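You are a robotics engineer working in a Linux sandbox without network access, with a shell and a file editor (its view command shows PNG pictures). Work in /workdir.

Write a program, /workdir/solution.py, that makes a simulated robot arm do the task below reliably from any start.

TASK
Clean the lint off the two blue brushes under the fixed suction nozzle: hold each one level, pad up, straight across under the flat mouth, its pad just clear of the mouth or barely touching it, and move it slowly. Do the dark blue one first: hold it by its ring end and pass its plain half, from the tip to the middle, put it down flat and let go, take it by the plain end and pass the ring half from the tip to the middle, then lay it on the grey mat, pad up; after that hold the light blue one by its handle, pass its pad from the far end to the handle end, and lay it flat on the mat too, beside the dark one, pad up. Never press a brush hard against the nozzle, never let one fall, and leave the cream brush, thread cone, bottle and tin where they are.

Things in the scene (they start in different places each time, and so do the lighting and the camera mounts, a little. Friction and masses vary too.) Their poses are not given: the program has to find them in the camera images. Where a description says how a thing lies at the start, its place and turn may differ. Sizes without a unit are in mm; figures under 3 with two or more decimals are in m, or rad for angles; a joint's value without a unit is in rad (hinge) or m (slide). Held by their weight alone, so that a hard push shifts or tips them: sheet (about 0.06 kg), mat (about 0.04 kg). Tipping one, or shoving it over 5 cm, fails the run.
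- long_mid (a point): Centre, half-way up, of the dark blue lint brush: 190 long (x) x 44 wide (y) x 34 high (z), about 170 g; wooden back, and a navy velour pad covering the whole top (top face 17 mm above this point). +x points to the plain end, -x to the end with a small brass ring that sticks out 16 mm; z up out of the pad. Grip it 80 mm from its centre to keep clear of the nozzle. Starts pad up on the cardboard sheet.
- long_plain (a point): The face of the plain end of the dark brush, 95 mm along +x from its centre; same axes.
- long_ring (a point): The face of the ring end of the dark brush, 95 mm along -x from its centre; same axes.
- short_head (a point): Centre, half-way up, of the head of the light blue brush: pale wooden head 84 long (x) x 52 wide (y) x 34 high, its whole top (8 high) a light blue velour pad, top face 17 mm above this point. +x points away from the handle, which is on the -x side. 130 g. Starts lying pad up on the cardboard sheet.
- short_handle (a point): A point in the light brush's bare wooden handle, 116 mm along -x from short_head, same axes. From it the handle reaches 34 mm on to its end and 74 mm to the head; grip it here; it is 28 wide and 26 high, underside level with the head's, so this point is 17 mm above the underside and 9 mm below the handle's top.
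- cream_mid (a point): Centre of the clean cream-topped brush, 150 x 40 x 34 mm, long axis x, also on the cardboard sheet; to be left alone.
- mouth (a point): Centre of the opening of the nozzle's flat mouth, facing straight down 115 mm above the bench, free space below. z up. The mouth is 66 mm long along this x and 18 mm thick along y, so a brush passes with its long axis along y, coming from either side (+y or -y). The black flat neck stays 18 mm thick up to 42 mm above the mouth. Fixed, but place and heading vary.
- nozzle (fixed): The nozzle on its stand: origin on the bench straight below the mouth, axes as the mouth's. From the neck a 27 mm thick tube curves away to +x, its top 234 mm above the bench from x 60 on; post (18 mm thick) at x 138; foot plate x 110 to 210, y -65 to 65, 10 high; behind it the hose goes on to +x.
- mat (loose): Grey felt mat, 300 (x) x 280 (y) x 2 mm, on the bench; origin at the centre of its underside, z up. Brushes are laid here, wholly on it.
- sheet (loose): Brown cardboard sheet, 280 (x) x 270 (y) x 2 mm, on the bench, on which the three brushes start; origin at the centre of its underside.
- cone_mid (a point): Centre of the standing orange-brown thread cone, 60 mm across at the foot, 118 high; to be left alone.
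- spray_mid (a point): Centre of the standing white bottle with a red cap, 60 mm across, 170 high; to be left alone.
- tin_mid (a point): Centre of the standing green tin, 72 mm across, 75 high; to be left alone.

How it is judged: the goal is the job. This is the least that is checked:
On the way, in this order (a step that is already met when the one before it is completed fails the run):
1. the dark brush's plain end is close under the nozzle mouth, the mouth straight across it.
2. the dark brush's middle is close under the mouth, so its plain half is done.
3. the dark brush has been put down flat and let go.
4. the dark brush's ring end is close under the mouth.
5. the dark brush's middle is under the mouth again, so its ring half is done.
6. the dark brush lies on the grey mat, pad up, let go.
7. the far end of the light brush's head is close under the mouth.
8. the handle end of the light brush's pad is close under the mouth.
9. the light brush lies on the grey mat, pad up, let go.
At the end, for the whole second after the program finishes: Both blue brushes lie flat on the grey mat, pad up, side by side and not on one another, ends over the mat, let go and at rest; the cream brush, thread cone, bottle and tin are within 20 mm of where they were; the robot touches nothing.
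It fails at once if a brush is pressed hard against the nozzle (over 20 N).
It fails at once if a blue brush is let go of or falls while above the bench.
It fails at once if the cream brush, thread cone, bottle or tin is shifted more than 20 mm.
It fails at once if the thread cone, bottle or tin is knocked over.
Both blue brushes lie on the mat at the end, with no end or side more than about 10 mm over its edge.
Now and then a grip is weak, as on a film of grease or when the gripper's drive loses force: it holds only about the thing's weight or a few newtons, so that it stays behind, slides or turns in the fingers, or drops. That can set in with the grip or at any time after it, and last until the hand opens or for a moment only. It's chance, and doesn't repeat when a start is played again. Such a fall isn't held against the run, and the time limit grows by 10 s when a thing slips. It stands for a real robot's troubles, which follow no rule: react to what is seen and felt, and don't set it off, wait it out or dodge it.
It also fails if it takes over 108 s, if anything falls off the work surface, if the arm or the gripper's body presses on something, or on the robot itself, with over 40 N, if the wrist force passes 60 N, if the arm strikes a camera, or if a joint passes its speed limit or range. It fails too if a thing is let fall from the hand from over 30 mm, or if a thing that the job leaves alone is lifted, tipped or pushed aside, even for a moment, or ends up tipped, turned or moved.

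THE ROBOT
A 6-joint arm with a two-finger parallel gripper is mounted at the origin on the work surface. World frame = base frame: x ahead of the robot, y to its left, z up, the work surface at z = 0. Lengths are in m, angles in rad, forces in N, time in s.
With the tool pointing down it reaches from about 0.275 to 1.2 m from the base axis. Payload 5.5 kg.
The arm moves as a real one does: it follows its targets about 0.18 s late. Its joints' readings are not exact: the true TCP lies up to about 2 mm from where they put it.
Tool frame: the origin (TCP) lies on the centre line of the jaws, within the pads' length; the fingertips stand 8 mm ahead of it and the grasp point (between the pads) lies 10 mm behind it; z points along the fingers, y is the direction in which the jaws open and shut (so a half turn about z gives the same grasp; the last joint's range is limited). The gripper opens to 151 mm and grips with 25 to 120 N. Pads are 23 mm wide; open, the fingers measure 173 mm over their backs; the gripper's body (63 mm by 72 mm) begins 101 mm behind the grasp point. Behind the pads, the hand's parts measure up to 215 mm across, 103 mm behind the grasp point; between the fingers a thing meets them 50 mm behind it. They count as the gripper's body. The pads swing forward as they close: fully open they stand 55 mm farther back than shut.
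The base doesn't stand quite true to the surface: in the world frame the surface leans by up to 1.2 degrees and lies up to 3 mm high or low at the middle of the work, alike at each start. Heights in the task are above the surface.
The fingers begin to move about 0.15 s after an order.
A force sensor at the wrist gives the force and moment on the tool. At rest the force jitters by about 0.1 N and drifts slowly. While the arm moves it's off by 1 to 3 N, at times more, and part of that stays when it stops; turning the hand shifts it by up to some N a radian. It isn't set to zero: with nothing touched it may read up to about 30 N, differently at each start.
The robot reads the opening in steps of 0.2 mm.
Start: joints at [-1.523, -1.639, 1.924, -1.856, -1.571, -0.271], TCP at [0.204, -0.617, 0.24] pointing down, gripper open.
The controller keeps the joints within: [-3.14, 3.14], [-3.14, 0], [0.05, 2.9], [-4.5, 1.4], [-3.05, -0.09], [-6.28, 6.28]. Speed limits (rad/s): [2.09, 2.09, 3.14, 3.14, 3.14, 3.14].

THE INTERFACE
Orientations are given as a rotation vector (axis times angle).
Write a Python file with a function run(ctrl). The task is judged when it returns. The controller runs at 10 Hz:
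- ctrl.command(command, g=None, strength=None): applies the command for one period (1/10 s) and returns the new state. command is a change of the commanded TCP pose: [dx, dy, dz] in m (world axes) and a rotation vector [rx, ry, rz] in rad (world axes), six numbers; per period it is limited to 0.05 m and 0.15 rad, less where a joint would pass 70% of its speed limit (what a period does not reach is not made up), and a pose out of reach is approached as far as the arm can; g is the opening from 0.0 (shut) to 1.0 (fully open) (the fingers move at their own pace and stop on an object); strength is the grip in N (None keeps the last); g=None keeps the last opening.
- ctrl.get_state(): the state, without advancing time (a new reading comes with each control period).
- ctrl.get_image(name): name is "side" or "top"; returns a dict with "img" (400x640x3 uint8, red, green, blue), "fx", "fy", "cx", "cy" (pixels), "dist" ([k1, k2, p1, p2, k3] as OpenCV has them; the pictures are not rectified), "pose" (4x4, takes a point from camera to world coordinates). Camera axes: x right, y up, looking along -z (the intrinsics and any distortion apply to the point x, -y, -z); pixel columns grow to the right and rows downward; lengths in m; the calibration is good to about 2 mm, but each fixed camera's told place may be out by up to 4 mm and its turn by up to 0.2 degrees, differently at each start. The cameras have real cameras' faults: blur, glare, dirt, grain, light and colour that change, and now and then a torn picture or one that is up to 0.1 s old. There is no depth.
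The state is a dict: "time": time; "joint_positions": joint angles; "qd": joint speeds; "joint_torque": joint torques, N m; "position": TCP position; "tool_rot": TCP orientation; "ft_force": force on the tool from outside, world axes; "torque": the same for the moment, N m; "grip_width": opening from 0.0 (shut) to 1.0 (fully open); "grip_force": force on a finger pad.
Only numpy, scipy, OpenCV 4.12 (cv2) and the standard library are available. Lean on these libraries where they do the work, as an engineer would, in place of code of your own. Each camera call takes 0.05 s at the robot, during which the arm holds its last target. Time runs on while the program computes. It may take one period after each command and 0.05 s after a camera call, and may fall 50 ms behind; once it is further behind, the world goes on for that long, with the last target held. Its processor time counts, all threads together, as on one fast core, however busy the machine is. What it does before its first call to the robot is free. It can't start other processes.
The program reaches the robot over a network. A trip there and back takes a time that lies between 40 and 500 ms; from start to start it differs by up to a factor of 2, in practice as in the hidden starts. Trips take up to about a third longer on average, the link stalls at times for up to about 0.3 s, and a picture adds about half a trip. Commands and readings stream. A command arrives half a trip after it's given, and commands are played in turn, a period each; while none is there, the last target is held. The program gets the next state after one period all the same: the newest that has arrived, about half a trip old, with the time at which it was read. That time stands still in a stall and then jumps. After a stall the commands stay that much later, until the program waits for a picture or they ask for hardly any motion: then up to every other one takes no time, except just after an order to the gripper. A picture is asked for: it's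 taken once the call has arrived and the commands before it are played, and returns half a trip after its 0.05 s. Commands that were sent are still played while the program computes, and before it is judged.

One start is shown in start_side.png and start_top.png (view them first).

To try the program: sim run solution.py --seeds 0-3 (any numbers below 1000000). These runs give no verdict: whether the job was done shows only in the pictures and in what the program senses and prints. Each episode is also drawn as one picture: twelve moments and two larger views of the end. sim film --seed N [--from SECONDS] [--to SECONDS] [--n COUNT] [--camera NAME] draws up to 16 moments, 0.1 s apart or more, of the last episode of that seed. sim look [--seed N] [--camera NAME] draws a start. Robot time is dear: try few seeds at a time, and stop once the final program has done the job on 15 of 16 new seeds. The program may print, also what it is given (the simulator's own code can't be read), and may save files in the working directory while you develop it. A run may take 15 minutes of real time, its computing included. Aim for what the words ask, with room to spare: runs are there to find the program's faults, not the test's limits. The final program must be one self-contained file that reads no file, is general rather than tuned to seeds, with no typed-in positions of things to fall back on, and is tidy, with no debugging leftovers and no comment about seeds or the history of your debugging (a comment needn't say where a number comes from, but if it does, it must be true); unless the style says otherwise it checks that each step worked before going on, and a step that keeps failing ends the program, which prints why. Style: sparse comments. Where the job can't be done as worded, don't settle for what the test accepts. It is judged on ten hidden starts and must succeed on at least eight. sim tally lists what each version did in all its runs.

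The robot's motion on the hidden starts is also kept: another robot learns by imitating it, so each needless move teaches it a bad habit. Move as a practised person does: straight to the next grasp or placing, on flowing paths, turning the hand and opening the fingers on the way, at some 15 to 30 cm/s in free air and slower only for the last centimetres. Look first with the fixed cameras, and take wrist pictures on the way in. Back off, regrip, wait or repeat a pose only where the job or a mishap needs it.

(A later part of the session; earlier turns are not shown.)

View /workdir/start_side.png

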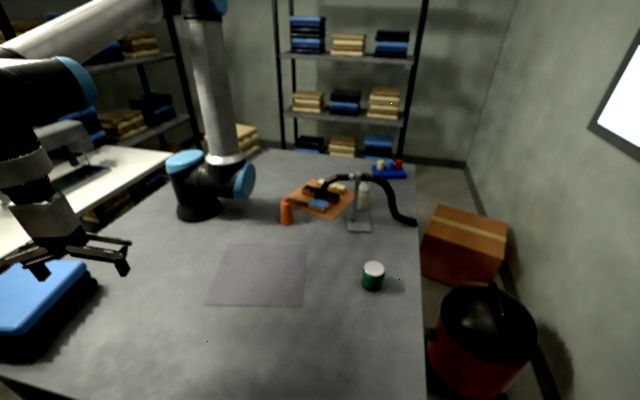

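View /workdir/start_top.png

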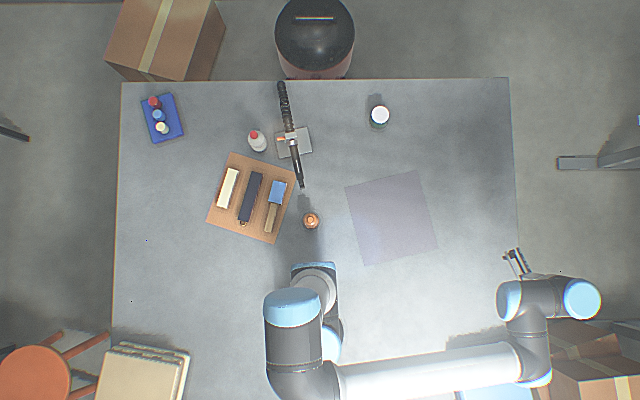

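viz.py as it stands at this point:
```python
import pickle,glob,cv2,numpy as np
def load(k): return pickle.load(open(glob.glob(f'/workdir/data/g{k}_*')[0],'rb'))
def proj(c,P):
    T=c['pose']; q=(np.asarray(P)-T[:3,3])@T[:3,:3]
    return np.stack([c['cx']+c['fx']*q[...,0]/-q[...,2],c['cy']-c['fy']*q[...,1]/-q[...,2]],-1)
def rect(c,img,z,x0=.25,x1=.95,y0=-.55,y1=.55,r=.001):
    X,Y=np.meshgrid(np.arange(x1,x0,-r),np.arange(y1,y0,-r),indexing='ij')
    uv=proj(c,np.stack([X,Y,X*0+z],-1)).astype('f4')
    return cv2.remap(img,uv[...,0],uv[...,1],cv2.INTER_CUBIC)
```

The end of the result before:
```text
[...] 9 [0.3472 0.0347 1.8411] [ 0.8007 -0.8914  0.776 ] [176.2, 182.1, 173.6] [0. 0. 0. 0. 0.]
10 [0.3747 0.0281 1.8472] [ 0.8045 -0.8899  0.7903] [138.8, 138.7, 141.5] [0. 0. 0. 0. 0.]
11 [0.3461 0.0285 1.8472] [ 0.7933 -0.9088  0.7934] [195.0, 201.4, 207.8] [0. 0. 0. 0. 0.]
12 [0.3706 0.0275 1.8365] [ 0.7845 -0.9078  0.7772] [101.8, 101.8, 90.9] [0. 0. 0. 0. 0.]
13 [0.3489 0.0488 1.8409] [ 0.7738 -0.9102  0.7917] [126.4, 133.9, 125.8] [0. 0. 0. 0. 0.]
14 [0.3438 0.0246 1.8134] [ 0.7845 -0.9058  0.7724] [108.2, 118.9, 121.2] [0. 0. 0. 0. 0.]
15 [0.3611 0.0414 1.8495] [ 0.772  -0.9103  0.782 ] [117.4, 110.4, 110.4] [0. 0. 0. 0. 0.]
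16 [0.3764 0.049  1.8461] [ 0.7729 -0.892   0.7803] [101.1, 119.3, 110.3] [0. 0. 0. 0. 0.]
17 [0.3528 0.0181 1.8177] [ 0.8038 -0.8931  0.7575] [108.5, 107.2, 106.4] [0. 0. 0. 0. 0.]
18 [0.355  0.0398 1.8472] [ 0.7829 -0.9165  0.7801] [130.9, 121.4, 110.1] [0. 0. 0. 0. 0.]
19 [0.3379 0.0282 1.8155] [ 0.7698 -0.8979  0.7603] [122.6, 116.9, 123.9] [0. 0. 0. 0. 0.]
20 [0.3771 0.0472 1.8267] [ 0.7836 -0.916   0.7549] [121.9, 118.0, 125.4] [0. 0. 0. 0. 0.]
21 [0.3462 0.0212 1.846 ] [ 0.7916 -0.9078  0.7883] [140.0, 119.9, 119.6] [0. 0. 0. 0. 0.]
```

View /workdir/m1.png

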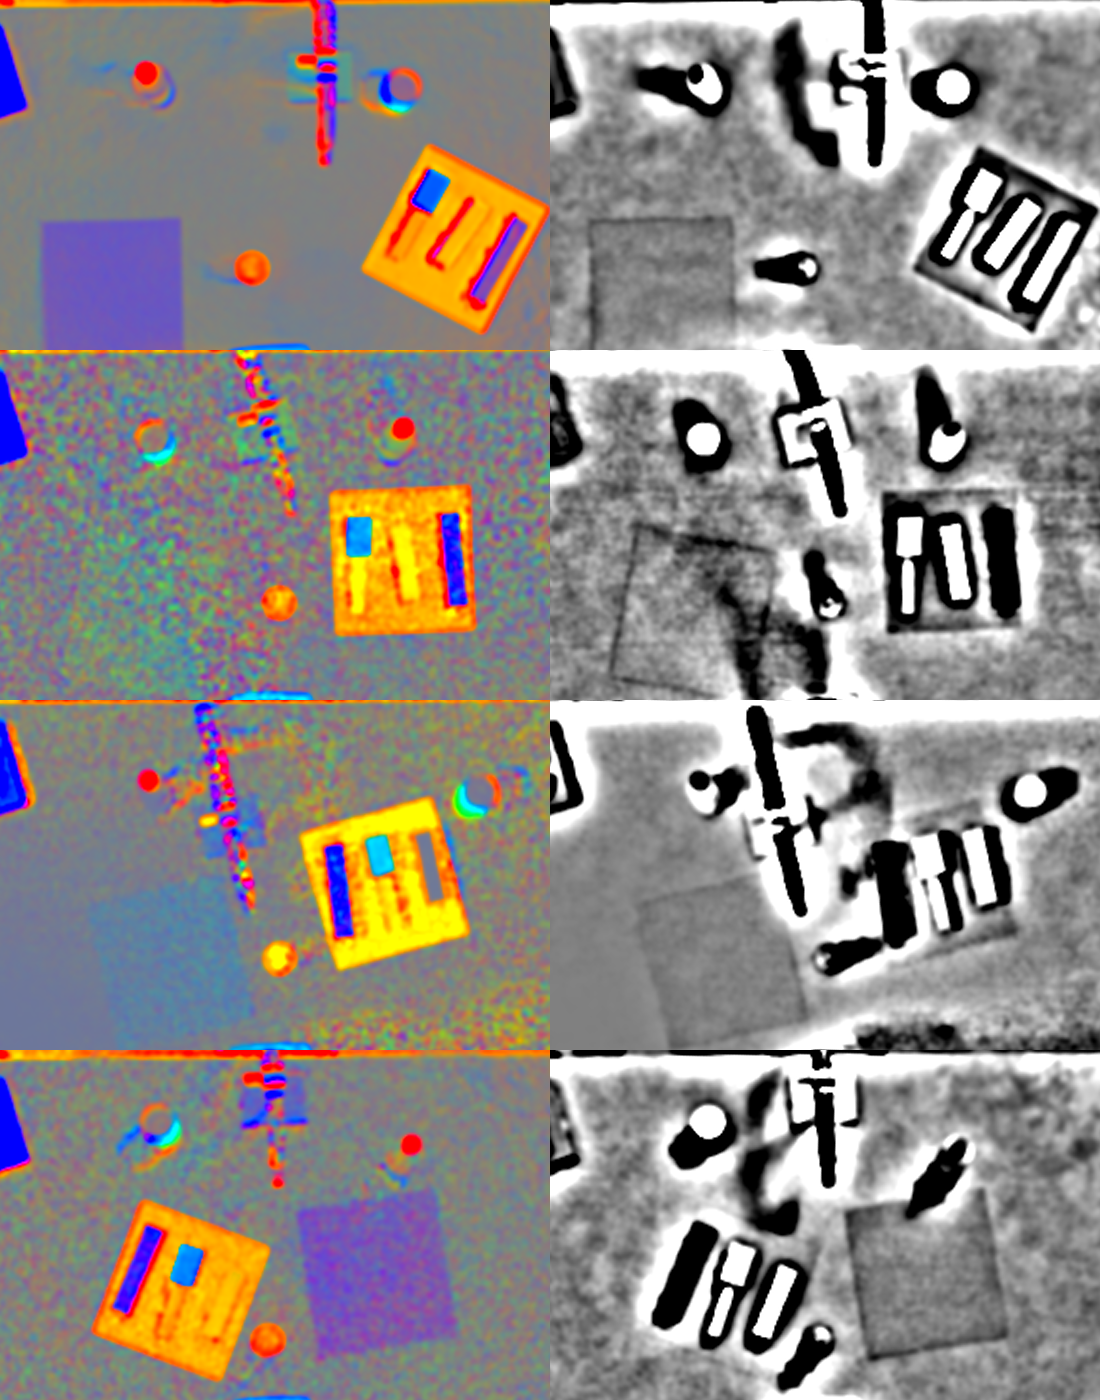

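```bash
cd /workdir; cat > p1_head.py <<'E'
"""Clean two lint brushes under a fixed suction nozzle and lay them on the mat."""
from collections import deque
from dataclasses import dataclass

import cv2
import numpy as np
from scipy.interpolate import BSpline
from scipy.ndimage import gaussian_filter1d, map_coordinates
from scipy.optimize import minimize
from scipy.spatial.transform import Rotation

cv2.setNumThreads(1)

BENCH = (0.0, 0.0, 0.0)
WORK_AREA = (0.16, 0.91, -0.68, 0.68)
MAT_SIZE, SHEET_SIZE, LAYER = (0.300, 0.280), (0.280, 0.270), 0.002
BRUSH_HEIGHT = 0.034
DARK_PAD, LIGHT_PAD, CREAM_PAD = (0.190, 0.044), (0.084, 0.052), (0.150, 0.040)
MOUTH_HEIGHT = 0.115


class Failure(Exception):
    pass


def bench_z(xy):
    xy = np.asarray(xy)
    return BENCH[0] + BENCH[1] * xy[..., 0] + BENCH[2] * xy[..., 1]


def unit(angle):
    return np.stack([np.cos(angle), np.sin(angle)], -1)


def wrap(angle, period=2 * np.pi):
    return (angle + period / 2) % period - period / 2


def to_world(pose, xy):
    """Points given in the frame of a planar pose (x, y, heading)."""
    xy = np.asarray(xy, float)
    return pose[:2] + xy[..., :1] * unit(pose[2]) + xy[..., 1:2] * unit(pose[2] + np.pi / 2)


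def to_local(pose, xy):
    d = np.asarray(xy)[..., :2] - pose[:2]
    return np.stack([d @ unit(pose[2]), d @ unit(pose[2] + np.pi / 2)], -1)


def inside(pose, size, xy, margin=0.0):
    return np.all(np.abs(to_local(pose, xy)) < np.array(size) / 2 + margin, -1)


E
cat > p2_vision.py <<'E'
# ---------------------------------------------------------------- vision

def grid(area, step):
    return np.stack(np.meshgrid(np.arange(area[0], area[1], step), np.arange(area[2], area[3], step),
                                indexing="ij"), -1)


def around(xy, reach):
    return xy[0] - reach, xy[0] + reach, xy[1] - reach, xy[1] + reach


def blur(image, sigma):
    return cv2.GaussianBlur(image, (0, 0), sigma)


class View:
    """Pictures from one fixed camera, as log brightness and colour relative to the bench."""

    def __init__(self, shots):
        cam = shots[0]
        self.pose, self.dist = np.array(cam["pose"]), np.asarray(cam["dist"], float)
        self.focal, self.centre = np.array([cam["fx"], cam["fy"]]), np.array([cam["cx"], cam["cy"]])
        logs = [np.log(s["img"].astype(np.float32) + 10) for s in shots]
        u, v = np.clip(self.project(grid(WORK_AREA, 0.02), 0.0).reshape(-1, 2), 0, (639, 399)).astype(int).T
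        logs = np.array([g - np.median(g[v, u], 0) for g in logs])
        middle = np.median(logs, 0)
        red, green, blue = cv2.split(middle + np.clip(logs - middle, -0.1, 0.1).mean(0))
        self.light = 0.3 * red + 0.5 * green + 0.2 * blue
        self.blue = blue - red
        self.green = green - (red + blue) / 2
        self.red = red - green

    def project(self, xy, height):
        points = np.concatenate([xy, (bench_z(xy) + height)[..., None]], -1)
        q = (points - self.pose[:3, 3]) @ self.pose[:3, :3]
        x, y = -q[..., 0] / q[..., 2], q[..., 1] / q[..., 2]
        k1, k2, p1, p2, k3 = self.dist
        r = x * x + y * y
        gain = 1 + r * (k1 + r * (k2 + r * k3))
        bent = [x * gain + 2 * p1 * x * y + p2 * (r + 2 * x * x), y * gain + p1 * (r + 2 * y * y) + 2 * p2 * x * y]
        return np.stack(bent, -1) * self.focal + self.centre

    def plan(self, image, xy, height):
        """The image resampled on a level grid."""
        uv = self.project(xy, height).astype(np.float32)
        return cv2.remap(image, uv, None, cv2.INTER_LINEAR, borderMode=cv2.BORDER_REPLICATE)

    def sample(self, image, xy, height):
        uv = self.project(xy, height)
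        return map_coordinates(image, [uv[..., 1], uv[..., 0]], order=1, mode="nearest")


def match(plan, xy, shape, reach, headings, allowed=None):
    """Best pose and score of a template; shape(x, y) gives the masks of its inside and its surround."""
    step = xy[1, 0, 0] - xy[0, 0, 0]
    n = int(reach / step) + 1
    cells = np.stack(np.mgrid[-n:n + 1, -n:n + 1], -1) * step
    best = None, -np.inf
    for heading in headings:
        inner, outer = shape(cells @ unit(heading), cells @ unit(heading + np.pi / 2))
        kernel = (inner / inner.sum() - outer / outer.sum()).astype(np.float32)
        score = cv2.filter2D(plan, -1, kernel, borderType=cv2.BORDER_REPLICATE)
        if allowed is not None:
            score[~allowed] = -np.inf
        at = np.unravel_index(score.argmax(), score.shape)
        if score[at] > best[1]:
            best = np.append(xy[at], heading), float(score[at])
    return best


def match_box(plan, xy, size, headings, allowed=None, rim=0.012):
    def shape(x, y):
        out = np.maximum(abs(x) - size[0] / 2, abs(y) - size[1] / 2)
        return out < 0, (out >= 0) & (out < rim)
    return match(plan, xy, shape, np.hypot(*size) / 2 + rim, headings, allowed)


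def match_disc(plan, xy, radius, allowed, rim=0.012):
    def shape(x, y):
        out = np.hypot(x, y) - radius
        return out < 0, (out >= 0) & (out < rim)
    return match(plan, xy, shape, radius + rim, [0.0], allowed)


def outline(size):
    """Points round a rectangle and their outward normals."""
    points, normals = [], []
    for axis in (0, 1):
        along = np.arange(0.002, size[1 - axis] / 2 - 0.003, 0.004)
        for t in np.r_[-along, along]:
            for sign in (-1, 1):
                points.append(np.roll([sign * size[axis] / 2, t], axis))
                normals.append(np.roll([sign, 0.0], axis))
    return np.array(points), np.array(normals)


def edge_steps(view, image, pose, points, normals, height, span=0.003):
    ends = view.sample(image, to_world(pose, [points - span * normals, points + span * normals]), height)
    return ends[0] - ends[1]


def fit_edges(view, image, pose, points, normals, height):
    """Refine a pose so that the image steps down most across the model's edges."""
    scale = np.array([0.003, 0.003, 0.03])

    def cost(d):
        return -edge_steps(view, image, pose + d * scale, points, normals, height).mean()
    simplex = np.vstack([np.zeros(3), np.eye(3)])
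    fit = minimize(cost, simplex[0], method="Nelder-Mead",
                   options=dict(initial_simplex=simplex, xatol=0.03, fatol=1e-3))
    return pose + fit.x * scale


def half_turn(step_degrees):
    return np.radians(np.arange(-90, 90, step_degrees))


def find_sheet(view):
    xy = grid(WORK_AREA, 0.008)
    brown = np.clip(-view.plan(blur(view.blue, 1), xy, 0.0), 0, 0.25)
    pose, score = match_box(brown, xy, SHEET_SIZE, half_turn(4)[11:34], rim=0.025)
    if score < 0.05:
        raise Failure("the cardboard sheet is not to be seen")
    return fit_edges(view, blur(-view.blue, 1), pose, *outline(SHEET_SIZE), LAYER)


def find_brushes(view, sheet):
    """Poses of the dark, the light and the cream brush's pads on the sheet."""
    top = LAYER + BRUSH_HEIGHT - 0.002
    xy = grid(around(sheet, 0.19), 0.004)
    on_sheet, well_in = inside(sheet, SHEET_SIZE, xy, -0.002), inside(sheet, SHEET_SIZE, xy, -0.015)
    blue, light = view.plan(view.blue, xy, top), view.plan(view.light, xy, top)
    card = np.median(blue[on_sheet])
    blue = np.where(on_sheet, blue, card).astype(np.float32)
    smooth = blur(view.blue, 0.7)

    dark, score = match_box(np.clip(blue, card, 0.15 * card), xy, DARK_PAD, half_turn(4), well_in)
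    if score < -0.2 * card:
        raise Failure("the dark brush is not to be seen")
    dark = fit_edges(view, smooth, dark, *outline(DARK_PAD), top)
    taken = inside(dark, DARK_PAD, xy, 0.008)
    blue[taken] = card

    pale, score = match_box(np.maximum(blue, card), xy, LIGHT_PAD, half_turn(6), well_in)
    if score < -0.3 * card:
        raise Failure("the light brush is not to be seen")
    pale = fit_edges(view, smooth, pale, *outline(LIGHT_PAD), top)
    if to_local(pale, sheet)[0] > 0:
        pale[2] += np.pi
    pale = fit_handle(view, pale)
    taken |= inside(np.append(to_world(pale, (-0.054, 0)), pale[2]), (0.192, 0.052), xy, 0.004)

    light = np.where(on_sheet & ~taken, light, np.median(light[on_sheet])).astype(np.float32)
    cream, _ = match_box(light + 0.5 * np.where(taken, card, blue).astype(np.float32), xy, CREAM_PAD,
                         half_turn(4), well_in & ~taken)
    return ring_behind(view, dark), pale, cream


def fit_handle(view, pose):
    """Turn the light brush about its head until the handle's edges fit."""
    points, normals = outline((0.100, 0.028))
    sides = normals[:, 1] != 0
    wood = blur(view.light + 0.5 * view.blue, 0.6)
    turns = np.linspace(-0.12, 0.12, 49)
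    steps = [edge_steps(view, wood, pose + (0, 0, t), points[sides] - (0.098, 0), normals[sides], 0.027).mean()
             for t in turns]
    return pose + (0, 0, turns[np.argmax(steps)])


def ring_contrast(view, pose):
    patch = grid((-0.112, -0.100, -0.010, 0.0101), 0.002)
    detail = view.light - blur(view.light, 1.2)
    return float(np.std(view.sample(detail, to_world(pose, patch), 0.016)))


def ring_behind(view, pose):
    """Point the dark brush's x axis away from its ring; the far end counts for less, as its shadow shows there."""
    if unit(pose[2]) @ pose[:2] < 0:
        pose = pose + (0, 0, np.pi)
    turned = pose + (0, 0, np.pi)
    return turned if ring_contrast(view, turned) > 2.5 * ring_contrast(view, pose) else pose


def nozzle_outline():
    """Edge points of the neck and tube seen from above, their normals and heights."""
    x = np.r_[np.arange(-0.030, -0.015, 0.003), np.arange(0.0, 0.100, 0.004)]
    half = np.where(x < -0.01, 0.009, 0.0135)
    z = np.interp(x, [-0.030, -0.015, 0.0, 0.020, 0.060], [0.120, 0.128, 0.175, 0.200, 0.2205])
    tip = np.linspace(-0.005, 0.005, 9)
    points = np.r_[np.c_[x, half], np.c_[x, -half], np.c_[np.full(9, -0.033), tip]]
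    normals = np.repeat([(0, 1.0), (0, -1.0), (-1.0, 0)], [len(x), len(x), 9], 0)
    return points, normals, np.r_[z, z, np.full(9, MOUTH_HEIGHT + 0.002)]


def find_nozzle(view, dark):
    height = 0.19
    xy = grid(WORK_AREA, 0.004)
    light = view.plan(view.light, xy, height)
    black = np.clip(cv2.morphologyEx(blur(light, 0.7), cv2.MORPH_BLACKHAT, np.ones((11, 11))), 0, 0.6)

    def shape(x, y):
        tube = (x > -0.035) & (x < 0.100)
        gaps = ((x > -0.070) & (x < -0.045)) | ((x > 0.115) & (x < 0.150))
        return tube & (abs(y) < 0.011), (tube & (abs(abs(y) - 0.021) < 0.003)) | (gaps & (abs(y) < 0.012))
    pose, score = match(black, xy, shape, 0.152, np.radians(np.arange(-48, 49, 3)),
                        ~inside(dark, DARK_PAD, xy, 0.02) & (xy[..., 0] < WORK_AREA[1] - 0.15))
    if score < 0.08:
        raise Failure("the nozzle is not to be seen")
    points, normals, z = nozzle_outline()
    shade = blur(-np.exp(view.light), 0.6)
    starts = [np.append(to_world(pose, (d, 0)), pose[2]) for d in (-0.008, 0.0, 0.008)]
    fits = [fit_edges(view, shade, start, points, normals, z) for start in starts]
    return max(fits, key=lambda p: edge_steps(view, shade, p, points, normals, z).mean())


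def find_standing(view, sheet, nozzle):
    """Places of the thread cone, the bottle and the tin."""
    xy = grid(WORK_AREA, 0.004)
    stand = np.append(to_world(nozzle, (0.20, 0)), nozzle[2])
    free = ~inside(sheet, SHEET_SIZE, xy, 0.018) & ~inside(stand, (0.48, 0.07), xy) & (abs(xy[..., 1]) < 0.48)
    knob = np.linalg.norm(xy - to_world(nozzle, (0.145, 0.04)), axis=-1) < 0.035
    orange = np.clip(-view.plan(view.blue, xy, 0.05), 0, 0.7)
    orange[inside(sheet, SHEET_SIZE, xy, -0.002)] = 0
    cone, _ = match_disc(orange, xy, 0.028, free & ~knob)
    free &= np.linalg.norm(xy - cone[:2], axis=-1) > 0.06
    red = view.plan(view.red + 0.6 * view.blue - 0.3 * abs(view.blue + view.red), xy, 0.168)
    bottle, _ = match_disc(np.maximum(red, 0), xy, 0.015, free & ~knob)
    free &= np.linalg.norm(xy - bottle[:2], axis=-1) > 0.06

    # The tin shows as a lid with a green crescent on the camera's side.
    green = np.maximum(view.plan(blur(-view.red - 0.4 * view.blue, 0.8), xy, 0.04), 0)
    spot, _ = match_disc(green, xy, 0.016, free)
    away = spot[:2] - view.pose[:2, 3]
    guess = spot[:2] + 0.033 * away / np.linalg.norm(away)
    near = grid(around(guess, 0.08), 0.003)
    tin, _ = match_disc(view.plan(view.light, near, 0.075), near, 0.035,
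                        np.linalg.norm(near - guess, axis=-1) < 0.03, rim=0.007)
    return cone[:2], bottle[:2], tin[:2]


def find_mat(view, busy):
    """The mat may differ from the bench only by a faint step in colour or a thin dark rim."""
    step = 0.004
    middle = np.array([WORK_AREA[0] + WORK_AREA[1], WORK_AREA[2] + WORK_AREA[3]]) / 2
    xy = grid(WORK_AREA, step)
    valid = ~busy(xy)

    def tame(parts):
        size = np.sqrt(sum(p * p for p in parts))
        gain = valid / np.sqrt(size ** 2 + (1.5 * np.median(size[valid]) + 1e-4) ** 2)
        return [(p * gain).astype(np.float32) for p in parts]
    fields = []
    for image, sigma in ((view.light, 1.0), (view.blue, 1.5), (view.green, 1.5)):
        plan = blur(view.plan(image, xy, LAYER), sigma)
        fields += tame(np.gradient(plan))
    along_x, along_y = np.gradient(blur(view.plan(view.light, xy, LAYER), 0.8))
    fields += tame([*np.gradient(along_x), np.gradient(along_y, axis=1)])
    steps_x, steps_y, (xx, mixed, yy) = cv2.merge(fields[0:6:2]), cv2.merge(fields[1:6:2]), fields[6:]

    cells = grid((-0.70, 0.70, -0.70, 0.70), step)
    best = None, 0.0
    for heading in np.radians(np.arange(-45, 45, 1.5)):
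        frame = np.append(middle, heading)
        c, s = unit(heading)
        reach = abs(np.array([[c, s], [s, c]])) @ (np.array(valid.shape) * step / 2)
        corner = -reach
        origin = (to_world(frame, corner) - xy[0, 0]) / step
        warp = np.array([[c, s, origin[1]], [-s, c, origin[0]]])
        rows, cols = (2 * reach / step).astype(int)

        def turned(a, b):
            both = cv2.merge([*cv2.split(steps_x * a + steps_y * b), xx * a * a + mixed * (2 * a * b) + yy * b * b])
            return cv2.warpAffine(both, warp, (cols, rows), flags=cv2.INTER_LINEAR | cv2.WARP_INVERSE_MAP)
        across_x, across_y = cv2.blur(turned(float(c), float(s)), (69, 1)), cv2.blur(turned(-float(s), float(c)), (1, 69))
        for quarter, size in enumerate((MAT_SIZE, MAT_SIZE[::-1])):
            n, m = (int(round(d / step)) for d in size)
            near = across_x[:-n, m // 2:m // 2 - m] + across_y[n // 2:n // 2 - n, :-m]
            far = across_x[n:, m // 2:m // 2 - m] + across_y[n // 2:n // 2 - n, m:]
            d = near - far
            score = np.sqrt(d[..., 0] ** 2 + d[..., 1] ** 2 + d[..., 2] ** 2) + 1.5 * (near[..., 3] + far[..., 3])
            at = np.unravel_index(score.argmax(), score.shape)
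            if score[at] > best[1]:
                centre = to_world(frame, corner + (np.array(at) + (n / 2, m / 2)) * step)
                best = np.append(centre, heading + quarter * np.pi / 2), float(score[at])
    return best


@dataclass
class Scene:
    sheet: np.ndarray
    mat: np.ndarray
    nozzle: np.ndarray
    dark: np.ndarray
    pale: np.ndarray
    cream: np.ndarray
    cone: np.ndarray
    bottle: np.ndarray
    tin: np.ndarray

    def shift(self, offset):
        for place in vars(self).values():
            place[:2] += offset

    def floor(self, xy):
        """Height above the bench of whatever a brush would rest on there."""
        return LAYER * (inside(self.mat, MAT_SIZE, xy) | inside(self.sheet, SHEET_SIZE, xy))


def survey(view):
    sheet = find_sheet(view)
    dark, pale, cream = find_brushes(view, sheet)
    nozzle = find_nozzle(view, dark)
    standing = find_standing(view, sheet, nozzle)
    foot = np.append(to_world(nozzle, (0.16, 0)), nozzle[2])

    def busy(xy):
        mask = inside(sheet, SHEET_SIZE, xy, 0.015) | inside(foot, (0.10, 0.13), xy, 0.012)
        mask |= inside(foot, (0.44, 0.05), xy)
        for place in standing:
            mask |= np.linalg.norm(xy - place, axis=-1) < 0.045
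        return mask
    mat, score = find_mat(view, busy)
    survey.score = score
    return Scene(sheet, mat, nozzle, dark, pale, cream, *standing)


E
cat > tv.py <<'E'
import sys,time,pickle,glob
exec(open('p1_head.py').read()+open('p2_vision.py').read())
from viz import load
def cases():
    for k in range(22): yield 'g%d'%k, load(k)['top'][:3]
    nom=dict(load(1)['top'][0]); P=np.mean([load(k)['top'][0]['pose'] for k in range(22)],0)
    P[:3,:3]=Rotation.from_matrix(P[:3,:3]).as_matrix(); nom['pose']=P
    for f in sorted(glob.glob('looks/top_*.png')):
        yield f[10:-4],[dict(nom,img=cv2.imread(f)[...,::-1].copy())]
def draw(v,img,sc,name):
    S=2; im=cv2.resize(img[...,::-1],None,fx=S,fy=S,interpolation=cv2.INTER_CUBIC)
    def px(xy,h): return np.round(((v.project(np.array(xy),h)+.5)*S-.5)*16).astype(np.int32)
    def box(p,s,h,c): cv2.polylines(im,[px(to_world(p,np.array([[1,1],[1,-1],[-1,-1],[-1,1]])*s/2),h)],True,c,1,cv2.LINE_AA,4)
    def dot(p,h,r,c): cv2.circle(im,tuple(px(p,h).tolist()),int(r*16),c,1,cv2.LINE_AA,4)
    if sc:
        box(sc.sheet,SHEET_SIZE,0,(255,0,0));box(sc.mat,MAT_SIZE,0,(0,0,255));box(sc.dark,DARK_PAD,.034,(0,255,0));box(sc.pale,LIGHT_PAD,.034,(0,0,255));box(sc.cream,CREAM_PAD,.034,(255,0,255))
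        dot(to_world(sc.dark,(-.08,0)),.034,3,(0,255,255));dot(to_world(sc.pale,(-.14,0)),.028,2,(255,0,0))
        dot(to_world(sc.nozzle,(-.033,0)),.115,2,(0,0,255));dot(to_world(sc.nozzle,(.138,0)),.234,2,(0,0,255))
        dot(sc.cone,0,17,(255,0,0));dot(sc.bottle,.17,10,(255,255,0));dot(sc.tin,.075,20,(255,0,255))
    im=im[170:560,300:980].copy(); cv2.putText(im,name,(5,20),0,.7,(0,0,255),2); return im
if __name__=='__main__':
    L=[]
    for name,shots in cases():
        t=time.process_time(); v=View(shots)
        try:
            sc=survey(v); print(name,'%.2fs mat %.2f ring %.3f %.3f'%(time.process_time()-t,survey.score,ring_contrast(v,sc.dark),ring_contrast(v,sc.dark+(0,0,np.pi))),np.round(sc.nozzle,3),np.round(to_local(sc.nozzle,sc.cone),3))
        except Failure as e: print(name,e); sc=None
        L.append(draw(v,shots[0]['img'],sc,name))
    while len(L)%12: L.append(L[0]*0)
    for p in range(len(L)//12):
        cv2.imwrite(f'v{p}.png',np.vstack([np.hstack(L[p*12+i:p*12+i+3]) for i in (0,3,6,9)]))
E
python3 tv.py
```

```text
g0 1.80s mat 8.98 ring 0.117 0.058 [0.636 0.11  0.133] [-0.216 -0.106]
g1 1.59s mat 9.32 ring 0.086 0.152 [ 0.5   -0.026 -0.05 ] [-0.168 -0.01 ]
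g2 1.70s mat 8.01 ring 0.183 0.049 [ 0.436  0.134 -0.394] [ 0.019 -0.15 ]
g3 1.69s mat 7.25 ring 0.293 0.027 [0.489 0.073 0.059] [-0.056 -0.049]
g4 1.48s mat 8.46 ring 0.280 0.039 [ 0.567 -0.057  0.004] [-0.135  0.053]
g5 1.20s mat 9.55 ring 0.327 0.046 [0.54  0.011 0.224] [-0.115  0.019]
g6 0.99s mat 8.51 ring 0.168 0.091 [ 0.566 -0.019  0.034] [-0.168  0.073]
g7 1.48s mat 7.68 ring 0.383 0.038 [ 0.567 -0.002  0.033] [-0.146  0.035]
g8 0.99s mat 10.71 ring 0.147 0.068 [ 0.58 -0.01 -0.17] [-0.202 -0.025]
g9 1.10s mat 5.43 ring 0.123 0.059 [0.544 0.057 0.253] [-0.125 -0.035]
g10 1.26s mat 8.80 ring 0.324 0.096 [ 0.555  0.063 -0.09 ] [-0.148 -0.084]
g11 1.61s mat 7.30 ring 0.049 0.030 [0.476 0.084 0.06 ] [ 0.278 -0.382]
g12 1.49s mat 9.48 ring 0.403 0.022 [ 0.641 -0.09   0.042] [-0.223  0.143]
g13 1.63s mat 4.65 ring 0.313 0.066 [ 0.638 -0.015  0.291] [-0.188  0.063]
g14 1.16s mat 8.61 ring 0.215 0.017 [ 0.651 -0.049 -0.031] [-0.209  0.043]
g15 1.24s mat 9.22 ring 0.239 0.015 [ 0.599  0.093 -0.265] [-0.186 -0.105]
g16 1.05s mat 8.69 ring 0.292 0.111 [ 0.599 -0.03  -0.183] [-0.172  0.035]
g17 1.05s mat 10.63 ring 0.315 0.027 [ 0.481  0.064 -0.202] [-0.043 -0.053]
g18 1.18s mat 8.10 ring 0.095 0.011 [0.736 0.078 0.206] [-0.319 -0.018]
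g19 1.62s mat 8.41 ring 0.269 0.022 [ 0.653 -0.062 -0.07 ] [-0.204  0.1  ]
g20 1.04s mat 9.64 ring 0.249 0.117 [ 0.441  0.209 -0.251] [-0.008 -0.246]
g21 1.19s mat 7.50 ring 0.234 0.035 [ 0.694 -0.002  0.076] [-0.32   0.043]
12 1.61s mat 7.24 ring 0.233 0.027 [ 0.472 -0.295  0.147] [0.017 0.365]
13 1.35s mat 5.45 ring 0.176 0.092 [0.558 0.012 0.311] [-0.196  0.051]
14 0.93s mat 9.20 ring 0.366 0.020 [ 0.691 -0.012 -0.274] [-0.259 -0.052]
15 1.22s mat 9.07 ring 0.197 0.030 [0.687 0.032 0.16 ] [-0.274  0.004]
16 1.35s mat 4.81 ring 0.199 0.066 [ 0.397 -0.124  0.306] [0.027 0.126]
17 1.40s mat 10.34 ring 0.239 0.142 [ 0.452  0.19  -0.263] [-0.007 -0.248]
18 1.63s mat 8.55 ring 0.168 0.042 [ 0.532  0.024 -0.205] [-0.107 -0.038]
19 1.38s mat 9.43 ring 0.403 0.024 [ 0.628 -0.082  0.042] [-0.222  0.143]
20 1.26s mat 6.72 ring 0.243 0.029 [0.559 0.012 0.071] [-0.168  0.   ]
21 1.03s mat 9.87 ring 0.496 0.020 [0.609 0.104 0.009] [-0.229 -0.07 ]
22 1.28s mat 9.88 ring 0.245 0.025 [ 0.653 -0.059  0.002] [-0.213  0.048]
23 1.05s mat 7.06 ring 0.207 0.012 [ 0.612  0.094 -0.284] [-0.182 -0.105]
24 1.49s mat 10.04 ring 0.374 0.042 [0.744 0.451 0.11 ] [-0.388 -0.418]
25 1.61s mat 5.57 ring 0.259 0.023 [0.713 0.005 0.112] [-0.318  0.042]
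26 1.69s mat 7.36 ring 0.259 0.114 [ 0.606 -0.038 -0.206] [-0.172  0.036]
27 1.69s mat 9.75 ring 0.510 0.031 [0.625 0.08  0.044] [-0.221 -0.09 ]
28 1.45s mat 10.68 ring 0.207 0.025 [0.674 0.022 0.143] [-0.243 -0.02 ]
29 1.48s mat 11.05 ring 0.534 0.037 [ 0.461  0.168 -0.308] [ 0.044 -0.167]
30 1.54s mat 10.24 ring 0.328 0.033 [ 0.467  0.067 -0.163] [-0.047 -0.055]
31 1.68s mat 3.02 ring 0.281 0.133 [ 0.62  -0.004  0.267] [-0.189  0.064]
32 1.60s mat 7.95 ring 0.136 0.047 [0.545 0.124 0.312] [-0.203 -0.119]
33 1.55s mat 11.08 ring 0.258 0.064 [ 0.578 -0.11  -0.047] [-0.173  0.057]
34 1.58s mat 8.81 ring 0.311 0.036 [ 0.609 -0.048  0.117] [-0.235  0.104]
35 1.59s mat 9.60 ring 0.434 0.067 [ 0.66  -0.003  0.313] [-0.195  0.046]
36 1.62s mat 9.95 ring 0.299 0.026 [ 0.663  0.107 -0.141] [-0.26  -0.153]
37 1.40s mat 7.74 ring 0.223 0.057 [ 0.612  0.012 -0.238] [-0.213 -0.138]
38 1.18s mat 10.79 ring 0.135 0.034 [ 0.508 -0.094  0.041] [-0.054  0.056]
39 1.61s mat 6.95 ring 0.099 0.011 [0.732 0.097 0.108] [-0.312 -0.056]
40 1.51s mat 6.63 ring 0.204 0.042 [0.595 0.018 0.007] [-0.179 -0.037]
41 1.55s mat 9.11 ring 0.281 0.024 [ 0.67  -0.064 -0.064] [-0.209  0.103]
```

View /workdir/v0.png

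View /workdir/v1.png

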